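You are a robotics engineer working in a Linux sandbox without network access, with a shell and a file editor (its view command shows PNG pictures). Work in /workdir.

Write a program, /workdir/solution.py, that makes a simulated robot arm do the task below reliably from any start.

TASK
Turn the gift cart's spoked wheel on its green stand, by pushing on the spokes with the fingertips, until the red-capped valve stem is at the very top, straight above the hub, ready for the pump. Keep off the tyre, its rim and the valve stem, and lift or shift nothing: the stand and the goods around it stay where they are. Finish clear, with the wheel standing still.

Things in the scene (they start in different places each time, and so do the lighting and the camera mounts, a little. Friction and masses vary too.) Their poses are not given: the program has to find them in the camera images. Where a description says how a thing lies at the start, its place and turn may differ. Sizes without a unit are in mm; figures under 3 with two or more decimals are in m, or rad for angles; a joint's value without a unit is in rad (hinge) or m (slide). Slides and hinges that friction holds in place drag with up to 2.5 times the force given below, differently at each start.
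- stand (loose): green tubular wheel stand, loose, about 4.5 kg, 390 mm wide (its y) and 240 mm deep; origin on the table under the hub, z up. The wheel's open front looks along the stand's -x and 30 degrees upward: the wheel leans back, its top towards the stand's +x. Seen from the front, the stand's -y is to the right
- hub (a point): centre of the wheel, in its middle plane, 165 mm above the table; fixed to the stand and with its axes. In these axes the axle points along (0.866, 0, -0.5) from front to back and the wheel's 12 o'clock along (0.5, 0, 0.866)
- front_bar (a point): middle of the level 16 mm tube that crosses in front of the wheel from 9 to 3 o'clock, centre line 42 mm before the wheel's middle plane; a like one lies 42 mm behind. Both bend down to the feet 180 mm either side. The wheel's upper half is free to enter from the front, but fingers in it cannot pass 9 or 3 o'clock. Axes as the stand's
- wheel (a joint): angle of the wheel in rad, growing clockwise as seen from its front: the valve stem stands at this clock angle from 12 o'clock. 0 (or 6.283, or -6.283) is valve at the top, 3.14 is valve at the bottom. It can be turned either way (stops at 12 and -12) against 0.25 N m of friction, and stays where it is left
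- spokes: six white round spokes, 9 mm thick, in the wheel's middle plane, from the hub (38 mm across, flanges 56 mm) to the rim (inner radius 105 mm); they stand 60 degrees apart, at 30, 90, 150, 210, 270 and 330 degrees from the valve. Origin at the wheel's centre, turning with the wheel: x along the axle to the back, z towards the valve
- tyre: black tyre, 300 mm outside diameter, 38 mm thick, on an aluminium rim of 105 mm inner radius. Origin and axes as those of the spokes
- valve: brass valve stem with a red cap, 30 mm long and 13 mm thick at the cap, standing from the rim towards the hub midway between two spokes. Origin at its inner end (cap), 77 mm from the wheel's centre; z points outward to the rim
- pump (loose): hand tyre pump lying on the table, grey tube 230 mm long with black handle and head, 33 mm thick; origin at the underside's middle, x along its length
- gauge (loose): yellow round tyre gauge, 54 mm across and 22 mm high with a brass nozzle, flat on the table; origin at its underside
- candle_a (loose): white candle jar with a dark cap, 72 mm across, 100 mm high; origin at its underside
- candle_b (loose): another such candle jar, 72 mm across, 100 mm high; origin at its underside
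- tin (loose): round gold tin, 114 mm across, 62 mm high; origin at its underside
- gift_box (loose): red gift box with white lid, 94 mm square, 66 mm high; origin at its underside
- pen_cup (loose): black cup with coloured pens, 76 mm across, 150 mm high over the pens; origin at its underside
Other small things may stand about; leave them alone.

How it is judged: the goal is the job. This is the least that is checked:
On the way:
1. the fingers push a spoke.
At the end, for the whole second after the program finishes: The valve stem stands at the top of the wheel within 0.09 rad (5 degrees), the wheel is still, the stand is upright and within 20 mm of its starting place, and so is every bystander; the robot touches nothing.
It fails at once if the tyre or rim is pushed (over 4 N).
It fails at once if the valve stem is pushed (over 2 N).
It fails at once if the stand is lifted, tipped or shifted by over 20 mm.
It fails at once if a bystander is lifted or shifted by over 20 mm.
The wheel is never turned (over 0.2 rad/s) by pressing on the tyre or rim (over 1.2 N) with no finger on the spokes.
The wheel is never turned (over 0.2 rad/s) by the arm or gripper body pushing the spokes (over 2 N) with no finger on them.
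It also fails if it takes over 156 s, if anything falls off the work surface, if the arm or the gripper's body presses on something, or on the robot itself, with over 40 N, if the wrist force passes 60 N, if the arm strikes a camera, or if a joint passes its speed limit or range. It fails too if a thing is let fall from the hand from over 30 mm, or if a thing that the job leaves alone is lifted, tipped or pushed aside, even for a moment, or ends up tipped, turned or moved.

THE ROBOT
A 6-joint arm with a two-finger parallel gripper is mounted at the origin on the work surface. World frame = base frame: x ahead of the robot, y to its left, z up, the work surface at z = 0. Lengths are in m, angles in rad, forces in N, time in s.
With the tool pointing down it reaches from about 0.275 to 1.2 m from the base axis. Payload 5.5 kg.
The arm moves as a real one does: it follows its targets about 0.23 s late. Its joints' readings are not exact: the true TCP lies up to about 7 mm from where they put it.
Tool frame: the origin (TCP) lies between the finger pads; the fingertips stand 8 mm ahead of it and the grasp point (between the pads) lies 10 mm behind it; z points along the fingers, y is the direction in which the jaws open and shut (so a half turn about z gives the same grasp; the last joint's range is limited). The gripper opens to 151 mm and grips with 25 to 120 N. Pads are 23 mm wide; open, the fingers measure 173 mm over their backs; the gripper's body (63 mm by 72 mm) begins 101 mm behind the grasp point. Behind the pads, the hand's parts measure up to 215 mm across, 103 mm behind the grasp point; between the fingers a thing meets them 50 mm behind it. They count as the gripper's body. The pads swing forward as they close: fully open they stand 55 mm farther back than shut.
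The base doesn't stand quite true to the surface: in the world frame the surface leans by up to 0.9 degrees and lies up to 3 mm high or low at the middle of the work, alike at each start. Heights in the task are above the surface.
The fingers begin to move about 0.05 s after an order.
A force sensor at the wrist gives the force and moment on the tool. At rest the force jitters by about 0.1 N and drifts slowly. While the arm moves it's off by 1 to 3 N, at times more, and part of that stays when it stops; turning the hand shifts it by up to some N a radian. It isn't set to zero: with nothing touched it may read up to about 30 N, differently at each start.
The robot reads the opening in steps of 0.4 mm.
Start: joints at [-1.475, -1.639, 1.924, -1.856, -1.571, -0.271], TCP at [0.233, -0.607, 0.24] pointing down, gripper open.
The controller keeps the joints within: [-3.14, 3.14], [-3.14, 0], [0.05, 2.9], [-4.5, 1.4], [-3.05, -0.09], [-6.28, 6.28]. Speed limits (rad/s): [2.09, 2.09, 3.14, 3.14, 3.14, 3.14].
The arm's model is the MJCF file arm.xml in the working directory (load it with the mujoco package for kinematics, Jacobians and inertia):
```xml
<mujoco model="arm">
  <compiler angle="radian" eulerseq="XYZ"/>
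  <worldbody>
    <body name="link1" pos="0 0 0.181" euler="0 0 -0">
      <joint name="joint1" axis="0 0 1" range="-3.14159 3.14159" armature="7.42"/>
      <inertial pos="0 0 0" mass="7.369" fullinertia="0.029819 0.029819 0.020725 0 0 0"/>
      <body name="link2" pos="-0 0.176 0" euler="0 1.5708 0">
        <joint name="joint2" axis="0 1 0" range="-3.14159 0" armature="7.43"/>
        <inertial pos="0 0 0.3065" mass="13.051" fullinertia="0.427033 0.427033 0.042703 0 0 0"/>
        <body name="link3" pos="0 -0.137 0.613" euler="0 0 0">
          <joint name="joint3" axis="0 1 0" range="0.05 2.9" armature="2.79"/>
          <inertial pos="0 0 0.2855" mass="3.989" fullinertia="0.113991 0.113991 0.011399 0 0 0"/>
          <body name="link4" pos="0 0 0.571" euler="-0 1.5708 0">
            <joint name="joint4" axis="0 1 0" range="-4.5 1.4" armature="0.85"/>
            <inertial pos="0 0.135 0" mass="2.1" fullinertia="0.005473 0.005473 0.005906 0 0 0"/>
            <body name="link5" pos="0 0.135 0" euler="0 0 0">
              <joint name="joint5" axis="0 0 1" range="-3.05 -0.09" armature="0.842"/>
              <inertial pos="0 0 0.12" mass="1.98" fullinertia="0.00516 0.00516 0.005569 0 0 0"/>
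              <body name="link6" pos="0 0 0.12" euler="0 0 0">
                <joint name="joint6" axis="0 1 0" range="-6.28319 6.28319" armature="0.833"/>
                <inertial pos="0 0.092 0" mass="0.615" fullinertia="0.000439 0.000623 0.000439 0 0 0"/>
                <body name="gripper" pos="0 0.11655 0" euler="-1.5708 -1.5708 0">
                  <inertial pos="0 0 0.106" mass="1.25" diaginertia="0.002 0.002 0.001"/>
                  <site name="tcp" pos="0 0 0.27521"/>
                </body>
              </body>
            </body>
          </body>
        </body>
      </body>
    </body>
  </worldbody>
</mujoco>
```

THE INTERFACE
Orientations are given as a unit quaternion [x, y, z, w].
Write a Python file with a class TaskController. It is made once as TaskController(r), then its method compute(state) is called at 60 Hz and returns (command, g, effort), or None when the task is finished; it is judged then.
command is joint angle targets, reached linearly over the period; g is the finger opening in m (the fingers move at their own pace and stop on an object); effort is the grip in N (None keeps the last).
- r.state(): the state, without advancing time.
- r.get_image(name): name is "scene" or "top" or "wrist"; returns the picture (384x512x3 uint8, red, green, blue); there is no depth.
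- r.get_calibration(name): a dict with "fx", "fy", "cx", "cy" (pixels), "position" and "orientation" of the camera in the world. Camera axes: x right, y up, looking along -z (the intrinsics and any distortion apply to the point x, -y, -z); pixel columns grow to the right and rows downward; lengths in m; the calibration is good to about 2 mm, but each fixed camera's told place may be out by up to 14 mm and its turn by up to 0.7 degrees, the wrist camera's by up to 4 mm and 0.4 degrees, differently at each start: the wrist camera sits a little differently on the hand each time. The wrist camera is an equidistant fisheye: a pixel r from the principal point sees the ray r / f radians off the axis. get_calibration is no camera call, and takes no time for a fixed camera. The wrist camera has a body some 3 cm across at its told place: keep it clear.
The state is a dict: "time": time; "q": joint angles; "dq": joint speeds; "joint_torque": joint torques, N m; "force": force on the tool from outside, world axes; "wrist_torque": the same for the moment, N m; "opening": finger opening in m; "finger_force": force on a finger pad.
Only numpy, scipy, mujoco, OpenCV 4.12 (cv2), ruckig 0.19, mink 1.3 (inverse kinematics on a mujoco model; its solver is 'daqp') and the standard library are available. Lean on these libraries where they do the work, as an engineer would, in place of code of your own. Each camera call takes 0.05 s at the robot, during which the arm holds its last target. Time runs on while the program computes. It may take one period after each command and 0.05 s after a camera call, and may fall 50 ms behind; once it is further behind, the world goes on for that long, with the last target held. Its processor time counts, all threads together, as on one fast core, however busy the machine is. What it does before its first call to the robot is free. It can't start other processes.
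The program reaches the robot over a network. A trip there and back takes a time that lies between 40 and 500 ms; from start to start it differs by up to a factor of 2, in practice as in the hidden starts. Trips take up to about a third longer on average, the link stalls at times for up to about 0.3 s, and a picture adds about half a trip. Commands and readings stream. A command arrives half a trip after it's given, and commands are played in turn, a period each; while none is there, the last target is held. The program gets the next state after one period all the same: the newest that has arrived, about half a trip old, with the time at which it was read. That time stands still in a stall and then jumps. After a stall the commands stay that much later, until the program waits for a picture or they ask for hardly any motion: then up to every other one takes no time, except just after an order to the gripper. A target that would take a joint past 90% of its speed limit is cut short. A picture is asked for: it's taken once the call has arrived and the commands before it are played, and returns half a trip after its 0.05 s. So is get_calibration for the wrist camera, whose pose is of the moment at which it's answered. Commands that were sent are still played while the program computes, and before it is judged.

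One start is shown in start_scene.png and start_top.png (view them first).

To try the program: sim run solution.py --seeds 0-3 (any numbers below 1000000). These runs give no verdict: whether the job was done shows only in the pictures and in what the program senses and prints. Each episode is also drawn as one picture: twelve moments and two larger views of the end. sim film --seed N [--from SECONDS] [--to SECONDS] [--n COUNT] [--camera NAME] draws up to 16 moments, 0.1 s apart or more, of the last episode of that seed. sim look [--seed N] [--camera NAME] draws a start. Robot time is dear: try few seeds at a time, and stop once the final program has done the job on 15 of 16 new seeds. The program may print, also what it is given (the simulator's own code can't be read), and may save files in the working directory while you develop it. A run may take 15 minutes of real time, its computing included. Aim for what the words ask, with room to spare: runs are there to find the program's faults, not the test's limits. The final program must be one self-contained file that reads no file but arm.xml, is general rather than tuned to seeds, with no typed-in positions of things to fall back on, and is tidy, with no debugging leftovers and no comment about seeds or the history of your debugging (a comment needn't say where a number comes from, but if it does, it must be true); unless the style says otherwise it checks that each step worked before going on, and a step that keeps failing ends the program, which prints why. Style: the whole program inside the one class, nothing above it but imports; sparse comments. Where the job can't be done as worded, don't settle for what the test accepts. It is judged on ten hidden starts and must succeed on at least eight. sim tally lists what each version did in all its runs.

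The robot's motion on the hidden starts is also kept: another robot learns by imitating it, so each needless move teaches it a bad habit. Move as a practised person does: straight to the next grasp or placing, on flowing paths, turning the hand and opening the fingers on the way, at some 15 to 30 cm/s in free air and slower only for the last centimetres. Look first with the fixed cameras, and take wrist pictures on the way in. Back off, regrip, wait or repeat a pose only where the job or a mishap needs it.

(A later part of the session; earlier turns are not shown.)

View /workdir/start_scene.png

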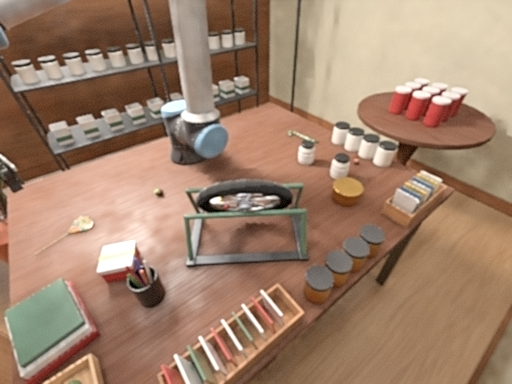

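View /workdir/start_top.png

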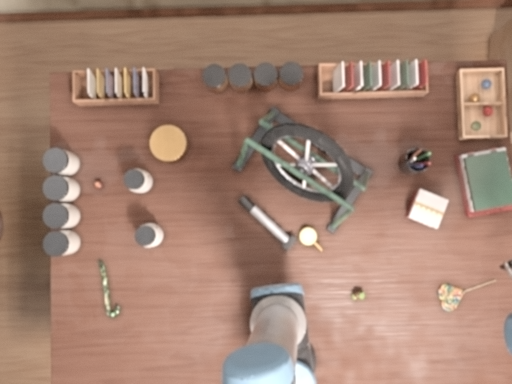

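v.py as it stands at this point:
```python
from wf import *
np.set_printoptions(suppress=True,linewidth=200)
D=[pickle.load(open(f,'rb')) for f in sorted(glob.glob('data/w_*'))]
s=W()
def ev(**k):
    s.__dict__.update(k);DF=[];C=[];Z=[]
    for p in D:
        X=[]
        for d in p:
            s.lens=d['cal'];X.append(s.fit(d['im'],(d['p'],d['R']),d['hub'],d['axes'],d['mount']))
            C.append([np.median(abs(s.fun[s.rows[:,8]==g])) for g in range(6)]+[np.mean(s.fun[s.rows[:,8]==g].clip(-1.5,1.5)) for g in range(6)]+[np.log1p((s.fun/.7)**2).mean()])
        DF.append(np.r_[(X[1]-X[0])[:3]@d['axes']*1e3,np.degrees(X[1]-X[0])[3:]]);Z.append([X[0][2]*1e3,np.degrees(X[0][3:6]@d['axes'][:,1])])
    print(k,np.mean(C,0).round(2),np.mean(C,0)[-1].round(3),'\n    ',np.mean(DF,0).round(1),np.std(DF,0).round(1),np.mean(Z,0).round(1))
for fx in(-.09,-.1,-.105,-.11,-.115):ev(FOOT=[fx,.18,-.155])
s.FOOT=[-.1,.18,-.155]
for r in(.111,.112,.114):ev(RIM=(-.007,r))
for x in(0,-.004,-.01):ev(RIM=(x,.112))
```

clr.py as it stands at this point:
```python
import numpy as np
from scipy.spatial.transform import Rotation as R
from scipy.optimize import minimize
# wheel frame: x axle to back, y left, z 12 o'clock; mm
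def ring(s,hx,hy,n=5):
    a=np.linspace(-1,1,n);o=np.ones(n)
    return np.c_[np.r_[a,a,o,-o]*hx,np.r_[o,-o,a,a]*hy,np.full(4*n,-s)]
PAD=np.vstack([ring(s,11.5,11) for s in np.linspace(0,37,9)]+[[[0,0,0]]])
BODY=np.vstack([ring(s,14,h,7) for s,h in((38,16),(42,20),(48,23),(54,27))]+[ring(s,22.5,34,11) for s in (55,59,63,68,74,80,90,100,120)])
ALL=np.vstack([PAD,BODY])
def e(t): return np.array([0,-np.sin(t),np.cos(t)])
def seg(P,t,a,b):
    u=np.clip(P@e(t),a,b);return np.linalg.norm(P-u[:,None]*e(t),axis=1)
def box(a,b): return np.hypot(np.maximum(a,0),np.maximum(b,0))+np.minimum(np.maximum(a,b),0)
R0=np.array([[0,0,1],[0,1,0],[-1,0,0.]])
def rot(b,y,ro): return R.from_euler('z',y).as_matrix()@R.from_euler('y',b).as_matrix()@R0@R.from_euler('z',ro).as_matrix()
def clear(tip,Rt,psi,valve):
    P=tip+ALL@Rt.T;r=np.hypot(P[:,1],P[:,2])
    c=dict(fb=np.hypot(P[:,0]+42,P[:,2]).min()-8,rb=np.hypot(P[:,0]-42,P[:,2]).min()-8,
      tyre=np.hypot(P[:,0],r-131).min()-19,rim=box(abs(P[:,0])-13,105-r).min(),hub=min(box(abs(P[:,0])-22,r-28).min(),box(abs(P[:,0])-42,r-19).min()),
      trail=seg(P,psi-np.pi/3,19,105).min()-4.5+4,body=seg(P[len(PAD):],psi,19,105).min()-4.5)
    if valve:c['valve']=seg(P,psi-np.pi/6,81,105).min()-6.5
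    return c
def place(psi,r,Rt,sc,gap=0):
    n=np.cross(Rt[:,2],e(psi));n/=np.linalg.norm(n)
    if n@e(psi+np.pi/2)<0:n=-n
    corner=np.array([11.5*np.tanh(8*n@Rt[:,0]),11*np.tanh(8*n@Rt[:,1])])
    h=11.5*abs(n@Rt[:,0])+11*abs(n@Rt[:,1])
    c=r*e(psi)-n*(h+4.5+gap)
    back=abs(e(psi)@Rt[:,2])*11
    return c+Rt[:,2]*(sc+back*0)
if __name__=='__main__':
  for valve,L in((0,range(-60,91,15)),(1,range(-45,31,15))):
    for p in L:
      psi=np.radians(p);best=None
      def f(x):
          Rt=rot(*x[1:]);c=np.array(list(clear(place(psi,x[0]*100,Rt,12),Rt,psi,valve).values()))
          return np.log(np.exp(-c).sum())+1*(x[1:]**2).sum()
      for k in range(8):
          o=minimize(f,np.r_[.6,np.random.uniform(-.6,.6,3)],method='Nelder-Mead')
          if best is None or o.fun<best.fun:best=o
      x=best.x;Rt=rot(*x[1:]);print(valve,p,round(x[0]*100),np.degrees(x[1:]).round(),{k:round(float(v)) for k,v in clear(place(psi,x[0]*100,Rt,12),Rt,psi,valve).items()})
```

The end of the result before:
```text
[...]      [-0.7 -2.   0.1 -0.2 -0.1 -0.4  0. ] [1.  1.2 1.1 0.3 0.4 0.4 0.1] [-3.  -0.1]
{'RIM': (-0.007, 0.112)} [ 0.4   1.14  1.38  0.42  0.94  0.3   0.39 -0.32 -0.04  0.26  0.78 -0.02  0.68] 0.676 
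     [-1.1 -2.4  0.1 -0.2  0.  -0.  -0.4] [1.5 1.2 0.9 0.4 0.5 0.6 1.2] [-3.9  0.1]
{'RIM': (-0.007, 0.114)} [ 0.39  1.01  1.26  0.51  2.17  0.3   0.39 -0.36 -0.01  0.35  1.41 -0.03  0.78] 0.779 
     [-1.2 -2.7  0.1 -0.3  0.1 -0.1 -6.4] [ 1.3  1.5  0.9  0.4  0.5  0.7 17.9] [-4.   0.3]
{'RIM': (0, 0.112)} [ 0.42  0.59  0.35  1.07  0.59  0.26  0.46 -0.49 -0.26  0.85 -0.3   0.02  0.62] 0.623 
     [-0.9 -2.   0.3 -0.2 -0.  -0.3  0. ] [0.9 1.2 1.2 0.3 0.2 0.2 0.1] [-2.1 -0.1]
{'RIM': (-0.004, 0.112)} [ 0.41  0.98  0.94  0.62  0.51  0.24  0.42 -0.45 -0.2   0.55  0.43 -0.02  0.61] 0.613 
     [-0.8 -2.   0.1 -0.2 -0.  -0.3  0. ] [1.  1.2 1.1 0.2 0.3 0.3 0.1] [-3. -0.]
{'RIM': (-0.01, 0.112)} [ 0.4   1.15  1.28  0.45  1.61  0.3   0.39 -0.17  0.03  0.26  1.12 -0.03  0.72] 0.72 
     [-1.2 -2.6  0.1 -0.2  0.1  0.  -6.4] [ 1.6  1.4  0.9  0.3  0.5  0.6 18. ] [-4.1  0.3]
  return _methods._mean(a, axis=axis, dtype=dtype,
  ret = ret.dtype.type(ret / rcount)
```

```bash
cd /workdir; sed -i 's/rim=box(abs(P\[:,0\])-13,105-r).min()/rim=np.hypot(P[:,0],r-115).min()-10/' clr.py; cat > v.py <<'E'
from clr import *
from scipy.interpolate import PchipInterpolator as PI
K=[-60,-20,20,60,92]
def show(tab):
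  f=PI(K,tab)
  for p,gap in ((-55,10),(-50,10),(-45,10),(-30,10),(0,10),(15,0),(30,0),(45,0),(60,0),(75,0),(84,0),(90,0),(92,0)):
    psi=np.radians(p);r,b,l=f(p);Rt=rot(np.radians(b),np.radians(l),0)
    print('  ',p,{k:round(float(v)) for k,v in clear(place(psi,r,Rt,13,gap),Rt,psi,0).items()})
for p,gap in((-60,10),(-50,10),(-20,10),(20,0),(60,0),(75,0),(90,0)):
    psi=np.radians(p)
    def f(x):
        Rt=rot(x[1],x[2],0);c=clear(place(psi,x[0]*100,Rt,13,gap),Rt,psi,0);c['tyre']-=3;c['rim']-=3;c['trail']+=3;c=np.array(list(c.values()))
        return np.log(np.exp(-c).sum())+20*((x[1]-.35)**2+x[2]**2)
    x=minimize(f,[.65,.4,0],method='Nelder-Mead').x;Rt=rot(x[1],x[2],0)
    print(p,round(x[0]*100),np.degrees(x[1:]).round(),{k:round(float(v)) for k,v in clear(place(psi,x[0]*100,Rt,13,gap),Rt,psi,0).items()})
show([[70,33,6],[64,19,4],[62,15,-2],[61,19,-8],[67,32,-12]])
E
python v.py
```

```text
-60 76 [35. -0.] {'fb': 9, 'rb': 36, 'tyre': 18, 'rim': 13, 'hub': 37, 'trail': 35, 'body': 23}
-50 68 [30. -0.] {'fb': 15, 'rb': 37, 'tyre': 20, 'rim': 18, 'hub': 30, 'trail': 26, 'body': 22}
-20 59 [15.  0.] {'fb': 28, 'rb': 39, 'tyre': 23, 'rim': 23, 'hub': 20, 'trail': 21, 'body': 20}
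20 62 [ 6. -5.] {'fb': 39, 'rb': 51, 'tyre': 29, 'rim': 27, 'hub': 24, 'trail': 28, 'body': 20}
60 61 [15. -6.] {'fb': 28, 'rb': 34, 'tyre': 21, 'rim': 22, 'hub': 17, 'trail': 26, 'body': 20}
75 69 [14. -5.] {'fb': 15, 'rb': 26, 'tyre': 18, 'rim': 18, 'hub': 15, 'trail': 28, 'body': 21}
90 64 [30. -9.] {'fb': 8, 'rb': 14, 'tyre': 12, 'rim': 12, 'hub': 9, 'trail': 12, 'body': 18}
   -55 {'fb': 9, 'rb': 36, 'tyre': 25, 'rim': 18, 'hub': 25, 'trail': 28, 'body': 23}
   -50 {'fb': 14, 'rb': 37, 'tyre': 25, 'rim': 18, 'hub': 25, 'trail': 27, 'body': 22}
   -45 {'fb': 18, 'rb': 39, 'tyre': 25, 'rim': 18, 'hub': 24, 'trail': 26, 'body': 22}
   -30 {'fb': 29, 'rb': 41, 'tyre': 24, 'rim': 19, 'hub': 24, 'trail': 26, 'body': 20}
   0 {'fb': 45, 'rb': 50, 'tyre': 21, 'rim': 21, 'hub': 22, 'trail': 24, 'body': 18}
   15 {'fb': 46, 'rb': 51, 'tyre': 23, 'rim': 24, 'hub': 22, 'trail': 28, 'body': 16}
   30 {'fb': 45, 'rb': 48, 'tyre': 22, 'rim': 22, 'hub': 21, 'trail': 28, 'body': 19}
   45 {'fb': 40, 'rb': 42, 'tyre': 19, 'rim': 20, 'hub': 19, 'trail': 29, 'body': 20}
   60 {'fb': 31, 'rb': 32, 'tyre': 18, 'rim': 20, 'hub': 17, 'trail': 21, 'body': 20}
   75 {'fb': 21, 'rb': 22, 'tyre': 15, 'rim': 17, 'hub': 12, 'trail': 15, 'body': 21}
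   84 {'fb': 14, 'rb': 17, 'tyre': 13, 'rim': 15, 'hub': 9, 'trail': 11, 'body': 19}
   90 {'fb': 9, 'rb': 13, 'tyre': 12, 'rim': 13, 'hub': 7, 'trail': 8, 'body': 18}
   92 {'fb': 7, 'rb': 12, 'tyre': 11, 'rim': 12, 'hub': 7, 'trail': 7, 'body': 17}
```

```bash
cd /workdir; cat > solution.py <<'E'
import cv2
import mujoco
import numpy as np
from scipy.interpolate import PchipInterpolator
from scipy.optimize import least_squares, minimize
from scipy.spatial.transform import Rotation


class TaskController:
    """Turns the wheel by pushing a spoke with the shut fingertips, in one or two strokes.

    Wheel frame: origin at the hub, x along the axle to the back, z to 12 o'clock; it does not turn.
    A hand pose in it is a 6-vector: fingertip position, then rotation vector from HAND.
    """

    class Failure(Exception):
        pass

    DT = 1 / 60
    DEG = np.pi / 180

    HUB_HEIGHT = 0.165
    LEAN = Rotation.from_euler("y", 30, degrees=True).as_matrix()
    BAR = np.array([-0.042, 0.18, 0.0])
    FOOT = np.array([-0.108, 0.18, -0.155])  # from the hub, in the stand's axes
    TYRE = 0.1303
    SPOKE = 0.0045

    HAND = np.array([[0, 0, 1.0], [0, 1, 0], [-1, 0, 0]])  # fingers along the axle, camera below
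    TIP = 0.008
    PADS = np.array([0.0115, 0.011])
    BITE = 0.012  # how far the fingertips reach past the spoke
    GAP = 0.010  # between pad and spoke on the way in
    HOVER = 0.050
    # Spoke angle -> contact radius, hand pitch, hand lean. Near 9 and 3 o'clock the hand
    # pitches up to clear the front bar and leans towards the axle to clear the tyre.
    STROKE = PchipInterpolator(
        np.array([-60, -20, 20, 60, 92]) * DEG,
        np.array([[70, 33, 6], [64, 19, 4], [62, 15, -2], [62, 19, -7], [67, 31, -10]]) * [1e-3, DEG, DEG],
    )
    FRONT_VIEW = np.array([-0.08, 0, 0.045, 0, 18 * DEG, 0])

    FREE, ENTER, PUSH, TOUCH = 0.2, 0.09, 0.08, 0.04
    FORCE_LIMIT = 25.0
    SHORT = 7 * DEG  # the last stroke pauses this far from the goal, to measure what is left
    TOLERANCE = 2.5 * DEG

    def __init__(self, r):
        self.model = mujoco.MjModel.from_xml_path("arm.xml")
        self.data = mujoco.MjData(self.model)
        self.r = r
        self.state = r.state()
        self.q = np.array(self.state["q"])
        self.steps = self.job()

    def compute(self, state):
        self.state = state
        try:
            self.q = next(self.steps)
        except StopIteration:
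            return None
        except self.Failure as why:
            print("Stopped:", why)
            return None
        return self.q, 0.0, 30.0

    # The job

    def job(self):
        self.lens = self.r.get_calibration("wrist")
        p, R = self.fk(self.q)
        self.mount = R.T @ (self.lens["position"] - p), R.T @ Rotation.from_quat(self.lens["orientation"]).as_matrix()
        self.find_stand()
        yield from self.transit(self.FRONT_VIEW)
        valve = yield from self.find_valve(None)
        strokes = 0
        while abs(valve) > self.TOLERANCE:
            if strokes == 6:
                yield from self.move([(self.FRONT_VIEW, self.FREE)])
                raise self.Failure(f"the valve is still at {valve / self.DEG:.1f} deg after {strokes} strokes")
            expected = yield from self.stroke(valve)
            valve = yield from self.find_valve(expected)
            strokes += 1
        print("Done: the valve is at the top.")

    def stroke(self, valve):
        """Pushes the valve towards the top and comes out again. Returns where it should now be, or None.

        Angles here count in the direction of the push. The fingers never enter the valve's own sector.
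        """
        way, start = -np.sign(valve), -abs(valve)
        lead = next(a for a in np.array([-30, 90, 150]) * self.DEG if start + a > -50 * self.DEG)
        last = lead < 120 * self.DEG
        begin = start + lead
        end = max(lead - self.SHORT, begin - self.SHORT) if last else 45 * self.DEG

        keys = [(self.at_spoke(way, begin, self.GAP, self.HOVER), self.FREE),
                (self.at_spoke(way, begin, self.GAP), self.ENTER)]
        if end > begin:
            keys += self.arc(way, begin, end)
        else:
            end = begin - self.SHORT / 2
            keys += [(self.at_spoke(way, end), self.TOUCH)]
        ok = yield from self.move(keys, guard=True, smooth=0.35)
        expected = way * (max(end, begin) - lead)

        if ok and last:
            seen = yield from self.look(expected)
            ok = seen is not None and seen["valve"] is not None and abs(seen["valve"] - expected) < 1.2 * self.SHORT
            if ok:
                rest = max(-way * seen["valve"], 0)
                ok = yield from self.move(self.arc(way, end, end + rest), guard=True, smooth=0.25)
                end, expected = end + rest, 0.0

        if not ok:
            print("The stroke did not go as planned: backing out to look again.")
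            out = self.pose()
            out[:3] -= 0.07 * self.turn(out)[:, 2]
            yield from self.move([(out, self.ENTER), (self.FRONT_VIEW, self.FREE)])
            return None
        keys = [(self.at_spoke(way, end, 0.003, 0.003), self.TOUCH),
                (self.at_spoke(way, end, 0.006, self.HOVER), 1.5 * self.ENTER)]
        if last:
            keys += [(self.high_view(-way * np.sign(lead)), self.FREE)]
        else:
            keys += [(self.at_spoke(way, end - 60 * self.DEG, self.GAP, self.HOVER + 0.01), self.FREE)]
        yield from self.move(keys)
        return expected

    def find_valve(self, expected):
        """With the hand clear of the wheel: updates the wheel frame and returns the valve's clock angle."""
        for view in (None, self.high_view(1), self.high_view(-1), self.FRONT_VIEW):
            if view is not None:
                yield from self.move([(view, self.FREE)])
            seen = yield from self.look(expected)
            if seen is None:
                continue
            self.hub, self.axes = seen["hub"], seen["axes"]
            if seen["valve"] is not None:
                print(f"Valve at {seen['valve'] / self.DEG:.1f} deg.")
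                return seen["valve"]
        raise self.Failure("the wrist camera cannot make out the wheel and its valve")

    # Hand poses

    @staticmethod
    def clock(angle):
        angle = np.asarray(angle, float)
        return np.stack([0 * angle, -np.sin(angle), np.cos(angle)], -1)

    def turn(self, pose):
        return Rotation.from_rotvec(pose[3:]).as_matrix() @ self.HAND

    def high_view(self, side):
        return np.array([-0.08, 0.06 * side, 0.11, 0, 28 * self.DEG, 5 * self.DEG * side])

    def at_spoke(self, way, angle, gap=0.0, back=0.0):
        """Pads `gap` behind the spoke at `angle`, and drawn `back` along the fingers."""
        radius, pitch, lean = self.STROKE(angle)
        tilt = Rotation.from_euler("yz", [pitch, way * lean])
        R = tilt.as_matrix() @ self.HAND
        spoke = self.clock(way * angle)
        push = way * np.cross(R[:, 2], spoke)
        push /= np.linalg.norm(push)
        offset = np.abs(push @ R[:, :2]) @ self.PADS + self.SPOKE + gap
        return np.r_[radius * spoke - offset * push + (self.BITE - back) * R[:, 2], tilt.as_rotvec()]

    def arc(self, way, begin, end):
        angles = np.linspace(begin, end, 2 + int((end - begin) / (3 * self.DEG)))
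        slow = np.minimum(angles - begin, end - angles) < 5 * self.DEG
        return [(self.at_spoke(way, a), self.TOUCH if s else self.PUSH) for a, s in zip(angles, slow)]

    def pose(self):
        p, R = self.fk(self.q)
        tilt = Rotation.from_matrix(self.axes.T @ R @ self.HAND.T)
        return np.r_[(p + self.TIP * R[:, 2] - self.hub) @ self.axes, tilt.as_rotvec()]

    def to_world(self, pose):
        R = self.axes @ self.turn(pose)
        return self.hub + self.axes @ pose[:3] - self.TIP * R[:, 2], R

    # Motion

    def fk(self, q):
        self.data.qpos[:] = q
        mujoco.mj_kinematics(self.model, self.data)
        return self.data.site_xpos[0].copy(), self.data.site_xmat[0].reshape(3, 3).copy()

    def ik(self, pos, rot, q):
        q, jac = q.copy(), np.zeros((6, 6))
        low, high = self.model.jnt_range.T
        for _ in range(100):
            p, R = self.fk(q)
            error = np.r_[pos - p, Rotation.from_matrix(rot @ R.T).as_rotvec()]
            if np.abs(error).max() < 2e-5 and np.all((low < q) & (q < high)):
                return q
            mujoco.mj_comPos(self.model, self.data)
            mujoco.mj_jacSite(self.model, self.data, jac[:3], jac[3:], 0)
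            step = np.linalg.solve(jac.T @ jac + 1e-5 * np.eye(6), jac.T @ error)
            q += step / max(1, np.abs(step).max() / 0.3)
        raise self.Failure("the wheel is out of reach")

    def timed(self, points, durations, smooth):
        """Samples a polyline once a period, with its corners, start and stop rounded over `smooth` seconds."""
        t = np.r_[0, np.cumsum(durations + 1e-6)]
        window = np.hanning(int(smooth / self.DT) + 2)
        pad = len(window) * self.DT
        ticks = np.arange(-pad + 2 * self.DT, t[-1] + pad, self.DT)
        return np.transpose([np.convolve(np.interp(ticks, t, c), window / window.sum(), "valid") for c in points.T])

    def move(self, keys, guard=False, smooth=0.3):
        """Flows through (pose, speed) keys. With `guard`, returns False as soon as the force grows too large."""
        poses = np.array([self.pose()] + [pose for pose, _ in keys])
        step = np.diff(poses, axis=0)
        durations = np.maximum(np.linalg.norm(step[:, :3], axis=1) / [speed for _, speed in keys],
                               np.linalg.norm(step[:, 3:], axis=1) / 0.5)
        rest_force = np.array(self.state["force"])
        for pose in self.timed(poses, durations, smooth):
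            if guard and np.linalg.norm(self.state["force"] - rest_force) > self.FORCE_LIMIT:
                return False
            yield self.ik(*self.to_world(pose), self.q)
        return True

    def transit(self, pose):
        """One joint-space curve from the start to `pose`, no higher than it takes to clear the wheel."""
        pos, rot = self.to_world(pose)
        q0 = self.q
        p0, R0 = self.fk(q0)
        guess = q0.copy()
        guess[0] += np.arctan2(pos[1], pos[0]) - np.arctan2(p0[1], p0[0])
        x = self.fk(guess)[1].T @ rot[:, 0]
        guess[5] += np.arctan2(x[1], x[0])
        q3 = self.ik(pos, rot, guess)
        u = np.linspace(0, 1, 60)[:, None]
        for lift in np.arange(0.04, 0.5, 0.04):
            q1 = self.ik(p0 + [0, 0, lift], R0, q0) + 0.25 * (q3 - q0)
            q2 = self.ik(pos + [0, 0, 0.7 * lift] - 0.03 * rot[:, 2], rot, q3)
            path = (1 - u) ** 3 * q0 + 3 * u * (1 - u) ** 2 * q1 + 3 * u ** 2 * (1 - u) * q2 + u ** 3 * q3
            tcp = np.array([self.fk(q)[0] for q in path])
            x, y, z = ((tcp - self.hub) @ self.axes).T
            to_wheel = np.hypot(x, np.maximum(np.hypot(y, z) - 0.17, 0))
            to_bar = np.hypot(np.hypot(x - self.BAR[0], z), np.maximum(abs(y) - 0.21, 0))
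            if to_wheel.min() > 0.08 and to_bar.min() > 0.06 and tcp[:, 2].min() > 0.225:
                break
        else:
            raise self.Failure("there is no clear way to the front of the wheel")
        durations = np.maximum(np.linalg.norm(np.diff(tcp, axis=0), axis=1) / 0.3,
                               (np.abs(np.diff(path, axis=0)) / [1, 1, 1, 1.5, 1.5, 2]).max(1))
        yield from self.timed(path, durations, 0.6)

    # The stand in the top camera

    @staticmethod
    def sample(image, uv):
        flat = uv.astype(np.float32).reshape(-1, uv.shape[-2], 2)
        return cv2.remap(image, flat, None, cv2.INTER_LINEAR, borderMode=cv2.BORDER_REPLICATE).reshape(uv.shape[:-1])

    def find_stand(self):
        for _ in range(3):
            (x, y, yaw), score = self.match_stand(self.r.get_image("top"), self.r.get_calibration("top"))
            if score > 0.65:
                self.hub = np.array([x, y, self.HUB_HEIGHT])
                self.axes = Rotation.from_euler("z", yaw).as_matrix() @ self.LEAN
                return
        raise self.Failure("the top camera cannot find the stand")

    def match_stand(self, image, cal):
        """Best (x, y, yaw) and its score for a model of green tubes, dark tyre and grey back rail."""
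        rgb = cv2.GaussianBlur(image.astype(np.float32), (0, 0), 0.7) + 1
        green = np.clip((rgb[..., 1] - np.maximum(rgb[..., 0], rgb[..., 2])) / (rgb.mean(2) + 20) + 0.03, 0, 0.15)
        green = cv2.GaussianBlur(cv2.morphologyEx(green / 0.15, cv2.MORPH_TOPHAT, np.ones((11, 11))), (0, 0), 1.2)
        dark = cv2.GaussianBlur(np.clip(1.6 * (1 - rgb[..., 0] / np.median(rgb[..., 0])), 0, 1), (0, 0), 1.5)
        warm = np.log(rgb[..., 0] / rgb[..., 2])
        grey = cv2.GaussianBlur(np.clip(1 - warm / np.median(warm), 0, 1), (0, 0), 1.5)

        mirror = np.array([1, -1, 1])
        front, rear = self.LEAN @ self.BAR, self.LEAN @ (self.BAR * [-1, 1, 1])
        foot, rear_foot = self.FOOT, self.FOOT * [-1, 1, 1]
        legs = np.vstack([np.linspace(front, foot, 5)[1:4], np.linspace(rear, rear_foot, 5)[:3]])
        rail = np.linspace(rear_foot, rear_foot * mirror, 11)[1:-1]
        parts = [(green, 1.0, np.vstack([np.linspace(front, front * mirror, 19), legs, legs * mirror])),
                 (dark, 0.6, self.TYRE * self.clock(np.linspace(-1.7, 1.7, 15)) @ self.LEAN.T),
                 (grey, 0.3, rail), (grey, -0.3, rail * [-1, 1, 1])]
        eye, R = cal["position"], Rotation.from_quat(cal["orientation"]).as_matrix()

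        def score(X):
            c, s, total = np.cos(X[:, 2:]), np.sin(X[:, 2:]), 0
            for picture, weight, points in parts:
                x, y, z = points.T
                world = np.stack([X[:, :1] + c * x - s * y, X[:, 1:2] + s * x + c * y, 0 * c + z + self.HUB_HEIGHT], -1)
                v = (world - eye) @ R
                uv = v[..., :2] / v[..., 2:] * [-cal["fx"], cal["fy"]] + [cal["cx"], cal["cy"]]
                total = total + weight * self.sample(picture, uv).mean(1)
            return total

        # Any green pixel may be the middle of the front bar.
        row, col = 2 * np.array(np.nonzero(green[::2, ::2] > 0.2))
        if not len(row):
            return np.zeros(3), 0.0
        ray = np.c_[(col - cal["cx"]) / cal["fx"], (cal["cy"] - row) / cal["fy"], -np.ones(len(row))] @ R.T
        middle = (eye + ray * (self.HUB_HEIGHT + front[2] - eye[2]) / ray[:, 2:])[:, :2]
        best = []
        for yaw in np.arange(0, 2 * np.pi, 0.08):
            X = np.c_[middle - front[0] * np.array([np.cos(yaw), np.sin(yaw)]), np.full(len(middle), yaw)]
            best.append(X[score(X).argmax()])
        guess = best[score(np.array(best)).argmax()]
        simplex = guess + np.vstack([np.zeros(3), np.diag([0.005, 0.005, 0.03])])
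        fit = minimize(lambda X: -score(X[None])[0], guess, method="Nelder-Mead",
                       options=dict(initial_simplex=simplex, xatol=5e-4, fatol=1e-3))
        return fit.x, -fit.fun

    # The wheel in the wrist camera

    def look(self, expected):
        for _ in range(15):  # the arm follows its targets late
            yield self.q
        image = self.r.get_image("wrist")
        p, R = self.fk(self.r.state()["q"])
        return self.read_wheel(image, (p + R @ self.mount[0], R @ self.mount[1]), expected)

    def fisheye(self, points, eye):
        v = (points - eye[0]) @ eye[1]
        off = np.linalg.norm(v[..., :2], axis=-1, keepdims=True) + 1e-12
        lens = self.lens
        return v[..., :2] / off * np.arctan2(off, -v[..., 2:]) * [lens["fx"], -lens["fy"]] + [lens["cx"], lens["cy"]]

    def eye_in_wheel(self, camera, x):
        """The camera in the wheel frame, once that is shifted by x[:3] and turned by x[3:6]."""
        axes = Rotation.from_rotvec(x[3:6]).as_matrix() @ self.axes
        return (camera[0] - self.hub - x[:3]) @ axes, axes.T @ camera[1]

    def visible(self, points, eye, maps):
        """False for points out of the picture, behind the hand or behind the front bar."""
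        share = (self.BAR[0] - eye[0][0]) / (points[..., 0] - eye[0][0])
        behind_bar = (abs(eye[0][2] + share * (points[..., 2] - eye[0][2])) < 0.011) & (points[..., 0] > -0.02)
        return (self.sample(maps["free"], self.fisheye(points, eye)) > 0.5) & ~behind_bar

    def colour_maps(self, image):
        rgb = cv2.GaussianBlur(image.astype(np.float32), (0, 0), 0.9) + 4
        r, g, b = cv2.split(rgb)
        level = np.median(rgb[40:200:2, 150:380:2])
        free = np.zeros_like(r)
        free[6:-6, 6:-6] = 1
        for half_x, half_y, ends in ((0.014, 0.016, (0.012, -0.04)), (0.025, 0.038, (-0.042, -0.15))):
            box = np.array([[x, y, z] for x in (-half_x, half_x) for y in (-half_y, half_y) for z in ends])
            cv2.fillConvexPoly(free, cv2.convexHull(self.fisheye(box, self.mount).astype(np.int32)), 0)
        yellow = np.log(g / b)
        return dict(light=(r + g + b) / (3 * level), white=np.minimum(r, np.minimum(g, b)) / level,
                    green=3 * (g - r) / level, red=np.log(r / g) - abs(yellow), yellow=yellow,
                    free=cv2.erode(free, np.ones((9, 9))))

    def read_wheel(self, image, camera, expected):
        """Fits stand, tyre and spokes to the picture's edges. None if they do not fit."""
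        maps = self.colour_maps(image)
        x = np.zeros(7)  # shift and turn of the wheel frame, and the wheel's angle modulo 60 degrees
        x[:3] = self.axes @ self.coarse_shift(maps, self.eye_in_wheel(camera, x))
        for step, reach in enumerate((8, 5, 4, 3)):
            eye = self.eye_in_wheel(camera, x)
            if step == 2:
                x[6] = self.spoke_phase(maps, eye)
            phase = x[6]
            points, normals, pixels, on_spoke = self.find_edges(maps, eye, phase if step >= 2 else None, reach)
            swing = on_spoke[:, None] * np.cross([1, 0, 0], points)

            def misfit(x):
                uv = self.fisheye(points + (x[6] - phase) * swing, self.eye_in_wheel(camera, x))
                return np.r_[((uv - pixels) * normals).sum(1), x[3:5] / 0.01]

            fit = least_squares(misfit, x, loss="cauchy", f_scale=0.7, x_scale=[0.001] * 3 + [0.01] * 4, max_nfev=8)
            x = fit.x
        good = abs(fit.fun[:-2]) < 1.2
        if (good & ~on_spoke).sum() < 90 or (good & on_spoke).sum() < 20:
            return None
        return dict(hub=self.hub + x[:3], axes=Rotation.from_rotvec(x[3:6]).as_matrix() @ self.axes,
                    valve=self.valve_angle(maps, self.eye_in_wheel(camera, x), x[6], expected))

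    def front_tubes(self):
        """(centre points, direction, radius) of the front bar and the front legs."""
        tubes = [(np.linspace(self.BAR * [1, -1, 1], self.BAR, 36)[1:-1], np.array([0, 1.0, 0]), 0.008)]
        for side in ([1, 1, 1], [1, -1, 1]):
            top, foot = self.BAR * side, (self.FOOT * side) @ self.LEAN
            tubes.append((np.linspace(top, foot, 20)[2:14], foot - top, 0.007))
        return tubes

    def coarse_shift(self, maps, eye):
        across = np.arange(-0.05, 0.051, 0.005)
        shifts = np.stack(np.meshgrid(np.arange(-0.03, 0.031, 0.015), across, across), -1).reshape(-1, 1, 3)
        tubes = np.vstack([centres[::2] for centres, _, _ in self.front_tubes()])
        ring = self.clock(np.pi + np.linspace(-2.1, 2.1, 24))
        light, green = np.log(maps["light"]), np.clip(maps["green"] / maps["light"] + 0.3, 0, 1.2)
        parts = ((green, 2, tubes), (light, 1, 0.108 * ring), (light, -1, 0.121 * ring),
                 (light, -1, 0.142 * ring), (light, 1, 0.158 * ring))
        score = sum(w * self.sample(m, self.fisheye(points + shifts, eye)).mean(1) for m, w, points in parts)
        return shifts[score.argmax(), 0]

    def spoke_phase(self, maps, eye):
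        angles = np.arange(360) * self.DEG
        points = self.clock(angles)[:, None] * np.linspace(0.04, 0.098, 12)[:, None]
        aside = 0.009 * self.clock(angles + np.pi / 2)[:, None]
        on, left, right = (self.sample(maps["white"], self.fisheye(points + k * aside, eye)) for k in (0, -1, 1))
        ridge = np.clip(np.log(on / np.maximum(left, right)), -0.1, 0.4) * self.visible(points, eye, maps)
        folded = ridge.reshape(6, 60, -1).sum((0, 2))
        return (sum(np.roll(folded, k) for k in range(-2, 3)).argmax() - 30) * self.DEG

    def find_edges(self, maps, eye, phase, reach):
        """Searches `reach` pixels either side of the model's outline for the strongest edge."""
        outline = []

        def add_tube(centres, along, radius, picture, sides=(-1, 1), spoke=False):
            out = np.cross(along, centres - eye[0])
            out /= np.linalg.norm(out, axis=1, keepdims=True)
            outline.extend((centres + k * radius * out, k * out, picture, spoke) for k in sides)

        for centres, along, radius in self.front_tubes():
            add_tube(centres, along, radius, maps["green"])
        angles = np.arange(0, 360, 5) * self.DEG
        ring = self.clock(angles)
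        add_tube(self.TYRE * ring, self.clock(angles + np.pi / 2), 0.019, -maps["light"], sides=(1,))
        outline.append((0.111 * ring + [-0.005, 0, 0], ring, maps["light"], False))  # where rim meets tyre
        if phase is not None:
            along = np.repeat(self.clock(phase + np.arange(30, 360, 60) * self.DEG), 10, 0)
            radii = np.tile(np.linspace(0.04, 0.097, 10), 6)[:, None]
            add_tube(along * radii, along, self.SPOKE, maps["white"], spoke=True)

        found, steps = [], np.arange(-reach - 1, reach + 1.1, 0.5)
        for points, out, picture, spoke in outline:
            uv = self.fisheye(points, eye)
            normals = self.fisheye(points + 1e-3 * out, eye) - uv
            normals /= np.linalg.norm(normals, axis=1, keepdims=True)
            profile = self.sample(picture, uv[:, None] + steps[:, None] * normals[:, None])
            drop = profile[:, :-2] - profile[:, 2:]
            k = drop[:, 1:-1].argmax(1) + 1
            before, peak, after = (drop[np.arange(len(k)), k + j] for j in (-1, 0, 1))
            keep = self.visible(points, eye, maps) & (peak > 0.04) & (peak >= np.maximum(before, after))
            offset = steps[k + 1] + 0.25 * (before - after) / np.minimum(before - 2 * peak + after, -1e-6)
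            found.append((points[keep], normals[keep], (uv + offset[:, None] * normals)[keep], np.full(keep.sum(), spoke)))
        return [np.concatenate(column) for column in zip(*found)]

    def valve_angle(self, maps, eye, phase, expected):
        """Which of the six gaps between the spokes holds the valve. None if the picture does not tell."""
        angles = (phase + np.arange(6) * np.pi / 3 + np.pi) % (2 * np.pi) - np.pi
        out, aside = self.clock(angles)[:, None], self.clock(angles + np.pi / 2)[:, None]

        def patch(name, radii, sides=(-0.002, 0, 0.002)):
            points = np.concatenate([r * out + s * aside for r in radii for s in sides], 1)
            return self.sample(maps[name], self.fisheye(points, eye)).mean(1), self.visible(points, eye, maps).mean(1)

        cap, in_view = patch("red", (0.081, 0.084, 0.087))
        around = (2 * patch("red", (0.08, 0.086), (-0.013, 0.013))[0] + patch("red", (0.068,))[0]) / 3
        brass = patch("yellow", (0.096, 0.1))[0]
        score = np.where(in_view > 0.3, np.minimum(cap, cap - around) + np.clip(brass - 0.2, -0.1, 0.1), 0)
        if expected is not None:
            k = np.cos(angles - expected).argmax()
            if np.cos(angles[k] - expected) > np.cos(10 * self.DEG) and (in_view[k] < 1 or cap[k] > 0.25):
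                return angles[k]
        second, best = np.argsort(score)[-2:]
        return angles[best] if score[best] > max(0.3, score[second] + 0.15) else None
E
cat > off.py <<'E'
import numpy as np,pickle,glob,time,sys,re
np.set_printoptions(suppress=True,linewidth=200,precision=2)
src=open('solution.py').read()
src=src.replace("        if expected is not None:\n            k =","        print('   cap',cap,'brass',brass,'score',score)\n        if expected is not None:\n            k =")
src=src.replace("        if (good &","        print('   good',(good&~on_spoke).sum(),(good&on_spoke).sum(),x[:3]@self.axes*1e3,np.degrees(x[3:]))\n        if (good &")
src=src.replace("        simplex =","        B=np.array(best);print('   runner',score(B)[np.cos(B[:,2]-guess[2])<.8].max().round(2),end=' ')\n        simplex =")
g={};exec(src,g);TC=g['TaskController']
class R:
    def state(s):return dict(q=np.array([-1.475, -1.639, 1.924, -1.856, -1.571, -0.271]),force=np.zeros(3))
if __name__=='__main__':
  s=TC(R())
  for f in sorted(glob.glob('data/c_*')):
    t=time.time();print(s.match_stand(*pickle.load(open(f,'rb'))['top']),round(time.time()-t,2))
  for f in sorted(glob.glob('data/w_*')):
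    for d in pickle.load(open(f,'rb')):
        s.lens,s.hub,s.axes,s.mount=d['cal'],d['hub'],d['axes'],d['mount'];t=time.time()
        o=s.read_wheel(d['im'],(d['p'],d['R']),None);print(o and o['valve'] and np.degrees(o['valve']),round(time.time()-t,2))
E
python off.py
cat > paths.py <<'E'
from off import *
import clr
from scipy.spatial.transform import Rotation as Ro
def setup(x,y,yaw):
    s=TC(R());s.hub=np.array([x,y,.165]);s.axes=Ro.from_euler('z',yaw).as_matrix()@s.LEAN;return s
def drive(s,gen,L):
    try:
        while 1: s.q=next(gen);L.append(s.q)
    except StopIteration as e:return e.value
def job(s,v):
    def look(e):
        return dict(valve=e);yield
    s.look=look;L=[];drive(s,s.transit(s.FRONT_VIEW),L);n=len(L)
    while abs(v)>.04:v=drive(s,s.stroke(v),L)
    return np.array(L),n
def hand(s,q):
    p,Rt=s.fk(q);return (p+.008*Rt[:,2]-s.hub)@s.axes*1e3,s.axes.T@Rt
for v in (-179,-141,-139,-110,120,160,-19,-4,25):
    s=setup(.6,0,0);L,n=job(s,np.radians(v));C=[clr.clear(*hand(s,q),0,0) for q in L[n::2]]
    print(v,len(L)/60,n/60,{k:round(min(c[k] for c in C)) for k in('fb','rb','tyre','rim','hub')})
def sd(a,b,c,d):
    u=np.linspace(0,1,12)[:,None];return np.linalg.norm((a+u*(b-a))[:,None]-(c+u*(d-c)),axis=2).min()
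rng=np.random.default_rng(0)
for yaw in np.arange(-3.14,3.14,.35):
  o=[]
  for k in range(4):
    x,y=.55+.06*np.cos(yaw)+(-.07,.09)[k%2],(-.18,.18)[k//2]*(1 if k else .1)
    s=setup(x,y,yaw)
    try:L,n=job(s,np.radians(rng.choice([-170,170,-138,138])))
    except Exception as e:print('FAIL',x,y,yaw,e);continue
    m=[]
    for q in L[::5]:
        p,Rt=s.fk(q);X=s.data.xpos.copy();cam=p+Rt@[.098,-.011,-.216];sc=np.array([1.09,-.4,.70])
        up0=X[2];up1=X[2]+s.data.xmat[2].reshape(3,3)[:,2]*.613
        c=clr.clear(*hand(s,q),0,0)
        m.append([min(sd(sc,sc,X[i],X[i+1]) for i in(3,4,5,6)),min(sd(X[6],p,up0,up1),sd(X[4],X[6],up0,up1),sd(cam,cam,up0,up1)),min(sd(X[6],p,X[1]*0,X[1]),sd(cam,cam,X[1]*0,X[1])),sd(cam,cam,X[3],X[4]),c['tyre']/1e3 if len(m)*5<n else 1,-p[2]])
    o.append(np.r_[np.min(m,0),-abs(np.diff(L,axis=0)*60/[2.09,2.09,3.14,3.14,3.14,3.14]).max(),-n/60])
  print(round(yaw,2),np.min(o,0))
E
python paths.py
```

```text
   runner 0.61 (array([ 0.62, -0.09,  6.12]), np.float64(1.3776953220367432)) 0.26
   runner 0.53 (array([ 0.57, -0.06,  5.6 ]), np.float64(1.1337878704071045)) 0.19
   runner 0.51 (array([0.6 , 0.01, 4.72]), np.float64(1.119775414466858)) 0.15
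   runner 0.55 (array([ 0.63, -0.07,  0.04]), np.float64(1.2362693548202515)) 0.17
   runner 0.62 (array([ 0.51, -0.07,  2.48]), np.float64(1.2482354640960693)) 0.17
   runner 0.55 (array([0.57, 0.01, 0.02]), np.float64(1.2801223993301392)) 0.21
   runner 0.51 (array([ 0.58, -0.  ,  0.6 ]), np.float64(1.1880556344985962)) 0.19
   runner 0.67 (array([ 0.66, -0.02,  0.07]), np.float64(1.173831820487976)) 0.24
   runner 0.55 (array([0.57, 0.15, 0.92]), np.float64(1.1086740493774414)) 0.27
   runner 0.72 (array([ 0.52, -0.06,  1.23]), np.float64(1.2879687547683716)) 0.26
   runner 0.64 (array([ 0.47, -0.12,  2.66]), np.float64(1.2157973051071167)) 0.25
   runner 0.57 (array([0.56, 0.18, 1.07]), np.float64(1.2498713731765747)) 0.27
   good 188 63 [-0.93  5.24 -4.89] [-0.21 -0.17 -0.29 -4.89]
   cap [-0.13  0.36  0.63  0.08  0.07 -0.07] brass [0.06 0.04 0.25 0.11 0.1  0.16] score [ 0.   -0.05  0.6  -0.1  -0.04 -0.11]
115.11088641193282 0.1
   good 162 61 [-0.83  3.95 -4.25] [-0.34  0.26 -0.76 -4.84]
   cap [-0.07 -0.16  0.65  0.08  0.07  0.01] brass [0.09 0.11 0.29 0.1  0.1  0.23] score [ 0.    0.    0.74 -0.1  -0.12  0.03]
115.1593704516633 0.09
   good 192 102 [ 21.83 -21.82  11.35] [ -0.4   -0.27  -0.6  -30.05]
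   cap [ 0.25  0.19 -0.35  0.67  0.07 -0.32] brass [0.06 0.07 0.14 0.23 0.09 0.13] score [ 0.    0.    0.    0.62 -0.09  0.  ]
149.9456563851672 0.09
   good 189 74 [ 21.29 -22.35  11.04] [ -0.33  -0.18  -0.72 -30.09]
   cap [ 0.04  0.08 -0.35  0.59  0.05 -0.32] brass [0.04 0.17 0.16 0.18 0.06 0.14] score [ 0.    0.    0.    0.51 -0.1   0.  ]
149.9102519566343 0.09
   good 179 53 [-1.86  1.71 -7.78] [ 0.29 -0.45  0.51 16.84]
   cap [ 0.07  0.05  0.08  0.63 -0.    0.05] brass [0.09 0.11 0.09 0.23 0.06 0.06] score [ 0.   -0.03 -0.08  0.6  -0.1  -0.11]
-163.15999405498374 0.08
   good 168 32 [-4.19  1.22 -9.61] [ 0.22 -0.69  0.4  16.85]
   cap [-0.01 -0.05  0.08  0.58 -0.3   0.08] brass [0.04 0.11 0.09 0.23 0.11 0.06] score [ 0.   -0.14 -0.1   0.55  0.   -0.09]
-163.15372105025307 0.08
   good 200 87 [  9.05 -12.92   7.59] [-0.2  -0.53  0.05 14.92]
   cap [0.52 0.11 0.12 0.55 0.09 0.09] brass [0.05 0.16 0.13 0.23 0.13 0.14] score [ 0.    0.06 -0.    0.49  0.01 -0.06]
-165.076057332566 0.08
   good 194 63 [  9.5  -14.51   6.89] [-0.13 -0.32 -0.26 14.78]
   cap [ 0.    0.09  0.09  0.59 -0.11  0.09] brass [0.03 0.15 0.12 0.22 0.01 0.13] score [ 0.    0.   -0.08  0.53  0.   -0.07]
-165.22379185137044 0.09
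   good 186 56 [ 0.79 -5.66 -3.52] [ 0.19 -0.38 -0.82 14.36]
   cap [-0.09  0.03  0.7   0.08  0.05 -0.03] brass [0.11 0.21 0.27 0.11 0.09 0.15] score [ 0.    0.05  0.72 -0.09 -0.05 -0.07]
134.36005242001784 0.09
   good 175 49 [-0.91 -7.34 -2.71] [-0.28 -0.23 -0.88 14.42]
   cap [-0.02  0.05  0.69  0.07 -0.16 -0.02] brass [ 0.06  0.18  0.27  0.11 -0.01  0.04] score [ 0.    0.03  0.69 -0.09  0.   -0.12]
134.42459427847277 0.09
   good 191 97 [ 3.99  4.22 -1.25] [ 0.18 -0.44 -1.32 17.52]
   cap [-0.04 -0.03  0.07  0.08  0.28  0.06] brass [0.1  0.52 0.14 0.12 0.28 0.31] score [ 0.    0.07 -0.04 -0.09  0.    0.09]
None 0.09
   good 189 69 [ 4.08  0.43 -0.08] [-0.38 -0.52 -1.64 17.57]
   cap [ 0.01 -0.05  0.07  0.06 -0.32  0.08] brass [0.12 0.19 0.11 0.09 0.18 0.21] score [ 0.    0.   -0.08 -0.11  0.    0.01]
None 0.09
   good 180 90 [ 4.41 -4.03 -6.48] [  0.31  -0.54  -0.74 -11.33]
   cap [-0.13 -0.12  0.62  0.08  0.08  0.06] brass [0.06 0.14 0.27 0.15 0.14 0.28] score [ 0.   -0.18  0.69 -0.04 -0.01  0.15]
108.67380091806403 0.08
   good 176 79 [ 3.2  -6.3  -5.09] [ -0.06  -0.7   -0.67 -11.25]
   cap [-0.05 -0.03  0.52  0.07  0.07  0.08] brass [0.07 0.08 0.26 0.14 0.14 0.14] score [ 0.    0.    0.59 -0.07 -0.06  0.02]
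108.75019016068818 0.08
   good 202 78 [ 3.05  5.48 -1.91] [ 0.7  -0.05  0.19 -1.18]
   cap [-0.11  0.13 -0.02  0.12  0.57  0.07] brass [0.03 0.17 0.05 0.18 0.23 0.04] score [ 0.   -0.   -0.22 -0.02  0.52 -0.1 ]
-121.18283528573313 0.07
   good 205 80 [ 1.35  1.01 -0.61] [ 0.23 -0.42 -0.39 -1.13]
   cap [ 0.01 -0.12  0.12  0.12  0.62 -0.01] brass [0.04 0.06 0.16 0.2  0.25 0.03] score [ 0.    0.    0.06  0.    0.62 -0.13]
-121.12690719555516 0.08
   good 172 64 [ 2.52  9.04 -0.68] [ 0.36 -0.37  0.77  1.92]
   cap [-0.12  0.04 -0.    0.67 -0.04  0.08] brass [0.06 0.06 0.06 0.29 0.02 0.12] score [ 0.   -0.1  -0.12  0.71 -0.21 -0.08]
-178.07869420965392 0.08
   good 163 76 [ 2.88  7.93 -2.4 ] [ 0.49 -0.57  0.4   1.98]
   cap [-0.01 -0.13  0.04  0.67  0.09  0.07] brass [0.1  0.14 0.06 0.27 0.11 0.12] score [ 0.    0.   -0.07  0.69 -0.   -0.08]
-178.01887947629635 0.08
   good 190 63 [ -9.27  17.22 -10.44] [  0.11  -0.07  -0.08 -25.7 ]
   cap [ 0.03  0.09 -0.25  0.08  0.55 -0.27] brass [0.03 0.29 0.1  0.08 0.22 0.1 ] score [-0.1   0.09  0.   -0.09  0.49 -0.36]
-145.70308020920857 0.08
   good 181 56 [-10.2  14.7 -10.6] [ -0.22  -0.08  -0.5  -25.73]
   cap [ 0.07 -0.09 -0.2   0.07  0.58 -0.21] brass [0.08 0.08 0.12 0.08 0.21 0.14] score [-0.09  0.    0.   -0.1   0.52 -0.27]
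-145.73318557723923 0.08
-179 11.55 3.05 {'fb': 9, 'rb': 15, 'tyre': 12, 'rim': 13, 'hub': 10}
-141 10.9 3.05 {'fb': 9, 'rb': 15, 'tyre': 12, 'rim': 13, 'hub': 10}
-139 8.566666666666666 3.05 {'fb': 9, 'rb': 15, 'tyre': 12, 'rim': 13, 'hub': 10}
-110 8.05 3.05 {'fb': 9, 'rb': 15, 'tyre': 12, 'rim': 13, 'hub': 10}
120 8.216666666666667 3.05 {'fb': 9, 'rb': 15, 'tyre': 12, 'rim': 13, 'hub': 10}
160 11.2 3.05 {'fb': 9, 'rb': 15, 'tyre': 12, 'rim': 13, 'hub': 10}
-19 6.533333333333333 3.05 {'fb': 15, 'rb': 38, 'tyre': 23, 'rim': 18, 'hub': 22}
-4 5.983333333333333 3.05 {'fb': 28, 'rb': 40, 'tyre': 23, 'rim': 19, 'hub': 23}
25 6.833333333333333 3.05 {'fb': 9, 'rb': 15, 'tyre': 12, 'rim': 13, 'hub': 10}
-3.14 [ 0.28  0.38  0.39  0.3   0.07 -0.32 -0.29 -3.92]
-2.79 [ 0.31  0.39  0.39  0.29  0.06 -0.37 -0.31 -3.98]
-2.44 [ 0.35  0.39  0.38  0.27  0.07 -0.42 -0.33 -4.27]
-2.09 [ 0.38  0.41  0.38  0.26  0.07 -0.42 -0.35 -4.47]
-1.74 [ 0.41  0.44  0.4   0.24  0.08 -0.44 -0.36 -4.57]
-1.39 [ 0.44  0.42  0.45  0.21  0.07 -0.46 -0.36 -4.67]
-1.04 [ 0.48  0.37  0.42  0.2   0.07 -0.46 -0.35 -4.67]
-0.69 [ 0.5   0.33  0.37  0.2   0.06 -0.46 -0.37 -4.68]
-0.34 [ 0.54  0.28  0.33  0.2   0.06 -0.43 -0.48 -4.43]
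0.01 [ 0.6   0.24  0.32  0.21  0.05 -0.34 -0.43 -3.97]
0.36 [ 0.57  0.28  0.34  0.21  0.08 -0.31 -0.44 -3.85]
0.71 [ 0.54  0.3   0.37  0.23  0.09 -0.31 -0.43 -3.73]
1.06 [ 0.5   0.35  0.42  0.27  0.09 -0.31 -0.37 -3.67]
1.41 [ 0.47  0.33  0.43  0.28  0.09 -0.31 -0.32 -3.63]
1.76 [ 0.4   0.32  0.4   0.29  0.09 -0.31 -0.26 -3.63]
2.11 [ 0.35  0.33  0.38  0.31  0.09 -0.31 -0.2  -3.68]
2.46 [ 0.3   0.34  0.38  0.31  0.09 -0.31 -0.22 -3.75]
2.81 [ 0.28  0.36  0.38  0.31  0.07 -0.31 -0.25 -3.83]
```

```bash
cd /workdir; python - <<'E'
s=open('solution.py').read()
a=s.index("        end = max(lead - self.SHORT, begin");b=s.index("        if not ok:\n")
s=s[:a]+'''        end = max(lead - self.SHORT, begin) if last else 45 * self.DEG

        way_in = [(self.at_spoke(way, begin, self.GAP, self.HOVER), self.FREE),
                  (self.at_spoke(way, begin, self.GAP), self.ENTER)]
        ok = yield from self.move(way_in + self.arc(way, begin, end), guard=True, smooth=0.35)
        expected = way * (end - lead)

        for _ in range(3 if ok and last else 0):
            seen = yield from self.look(expected)
            ok = seen is not None and seen["valve"] is not None and abs(seen["valve"] - expected) < 1.2 * self.SHORT
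            if not ok:
                break
            rest = np.clip(-way * seen["valve"], 0, lead + self.SHORT - end)
            ok = yield from self.move(self.arc(way, end, end + rest), guard=True, smooth=0.25)
            end, expected = end + rest, 0.0
            was_touching = abs(seen["valve"] - valve) > self.DEG
            if was_touching or not ok:
                break

'''+s[b:]
s=s.replace("score > 0.65","score > 0.8")
open('solution.py','w').write(s)
E
cat > dev.py <<'E'
import numpy as np,pickle,time
from scipy.spatial.transform import Rotation
g={};exec(open('solution.py').read(),g)
class TaskController(g['TaskController']):
    def __init__(s,r):
        s.L=dict(looks=[],st=[],top=[]);super().__init__(r)
    def match_stand(s,im,c):
        o=super().match_stand(im,c);s.L['top'].append((im,c));print('top',o[0].round(3),round(o[1],2));s.L['x']=o[0];return o
    def read_wheel(s,im,cam,e):
        o=super().read_wheel(im,cam,e)
        s.L['looks'].append(dict(im=im,p=cam[0],R=cam[1],hub=s.hub,axes=s.axes,mount=s.mount,cal=s.lens,e=e,t=s.state['time']))
        print(' look t=%.1f'%s.state['time'],'exp',e and round(np.degrees(e),1),'got',o and o['valve'] and round(np.degrees(o['valve']),1),o and ((o['hub']-s.hub)@s.axes*1e3).round(1))
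        return o
    def compute(s,st):
        o=super().compute(st)
        if hasattr(s,'hub'):s.L['st'].append((st['time'],st['q'],st['force'],s.hub,s.axes))
        if o is None:pickle.dump(s.L,open('data/r_%d.pkl'%time.time_ns(),'wb'))
        return o
E
sim run dev.py --seeds 0-3
```

```text
seed 0: ran (13.27 s, 0.26 s of it while the program computed)
  peaks (forces smoothed over 0.04 s; joint_speed as a share of its limit): {'wrist_N': 16.24, 'joint_speed': 0.39}
  printed:
    top [ 0.635 -0.074  0.043] 1.24
     look t=4.1 exp None got 116.6 [-3.7 -4.2 -4.2]
    Valve at 116.6 deg.
     look t=8.3 exp 7.0 got 11.5 [ 1.2 11.1  2.1]
     look t=11.2 exp 0.0 got -2.2 [-1.2  9.6  4.1]
    Valve at -2.2 deg.
    Done: the valve is at the top.
seed 1: ran (24.51 s, 0.44 s of it while the program computed)
  peaks (forces smoothed over 0.04 s; joint_speed as a share of its limit): {'wrist_N': 12.53, 'joint_speed': 0.33}
  printed:
    top [ 0.573 -0.059  5.606] 1.14
     look t=4.7 exp None got 150.1 [ 22.8 -22.   12.2]
    Valve at 150.1 deg.
     look t=9.2 exp 105.0 got 112.3 [-2.  -5.2 -0.7]
    Valve at 112.3 deg.
    The stroke did not go as planned: backing out to look again.
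     look t=14.1 exp None got None [-1.8  3.2 -0.3]
     look t=15.9 exp None got 36.5 [1.4 6.4 2.9]
    Valve at 36.5 deg.
     look t=19.1 exp 7.0 got 13.1 [ 0.6 -1.6 -3.3]
     look t=22.2 exp 0.0 got -0.9 [-0.7 -3.9 -0.5]
    Valve at -0.9 deg.
    Done: the valve is at the top.
seed 2: ran (19.37 s, 0.13 s of it while the program computed)
  peaks (forces smoothed over 0.04 s; joint_speed as a share of its limit): {'wrist_N': 9.28, 'joint_speed': 0.3}
  printed:
    top [0.602 0.005 4.724] 1.12
     look t=5.5 exp None got -165.2 [ 10.1 -13.4   7.7]
    Valve at -165.2 deg.
     look t=10.0 exp -105.0 got -112.0 [-0.7  0.6  1.6]
    Valve at -112.0 deg.
     look t=14.1 exp -7.0 got -13.9 [ 1.1 -4.5 -1.6]
     look t=17.1 exp 0.0 got 1.3 [-0.1 -3.4  2.8]
    Valve at 1.3 deg.
    Done: the valve is at the top.
seed 3: ran (13.14 s, 0.33 s of it while the program computed)
  peaks (forces smoothed over 0.04 s; joint_speed as a share of its limit): {'wrist_N': 13.6, 'joint_speed': 0.48}
  printed:
    top [ 0.624 -0.089  6.116] 1.38
     look t=4.0 exp None got 115.0 [-1.2  6.5 -3.9]
    Valve at 115.0 deg.
     look t=8.3 exp 7.0 got 8.2 [-1.   0.2  1. ]
     look t=11.0 exp 0.0 got -0.4 [-2.3 -1.7  3.6]
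    Valve at -0.4 deg.
    Done: the valve is at the top.
seed 0 drawn, picture: /workdir/pics/film_27_0.png
seed 1 drawn, picture: /workdir/pics/film_27_1.png
seed 2 drawn, picture: /workdir/pics/film_27_2.png
seed 3 drawn, picture: /workdir/pics/film_27_3.png
4 run
```

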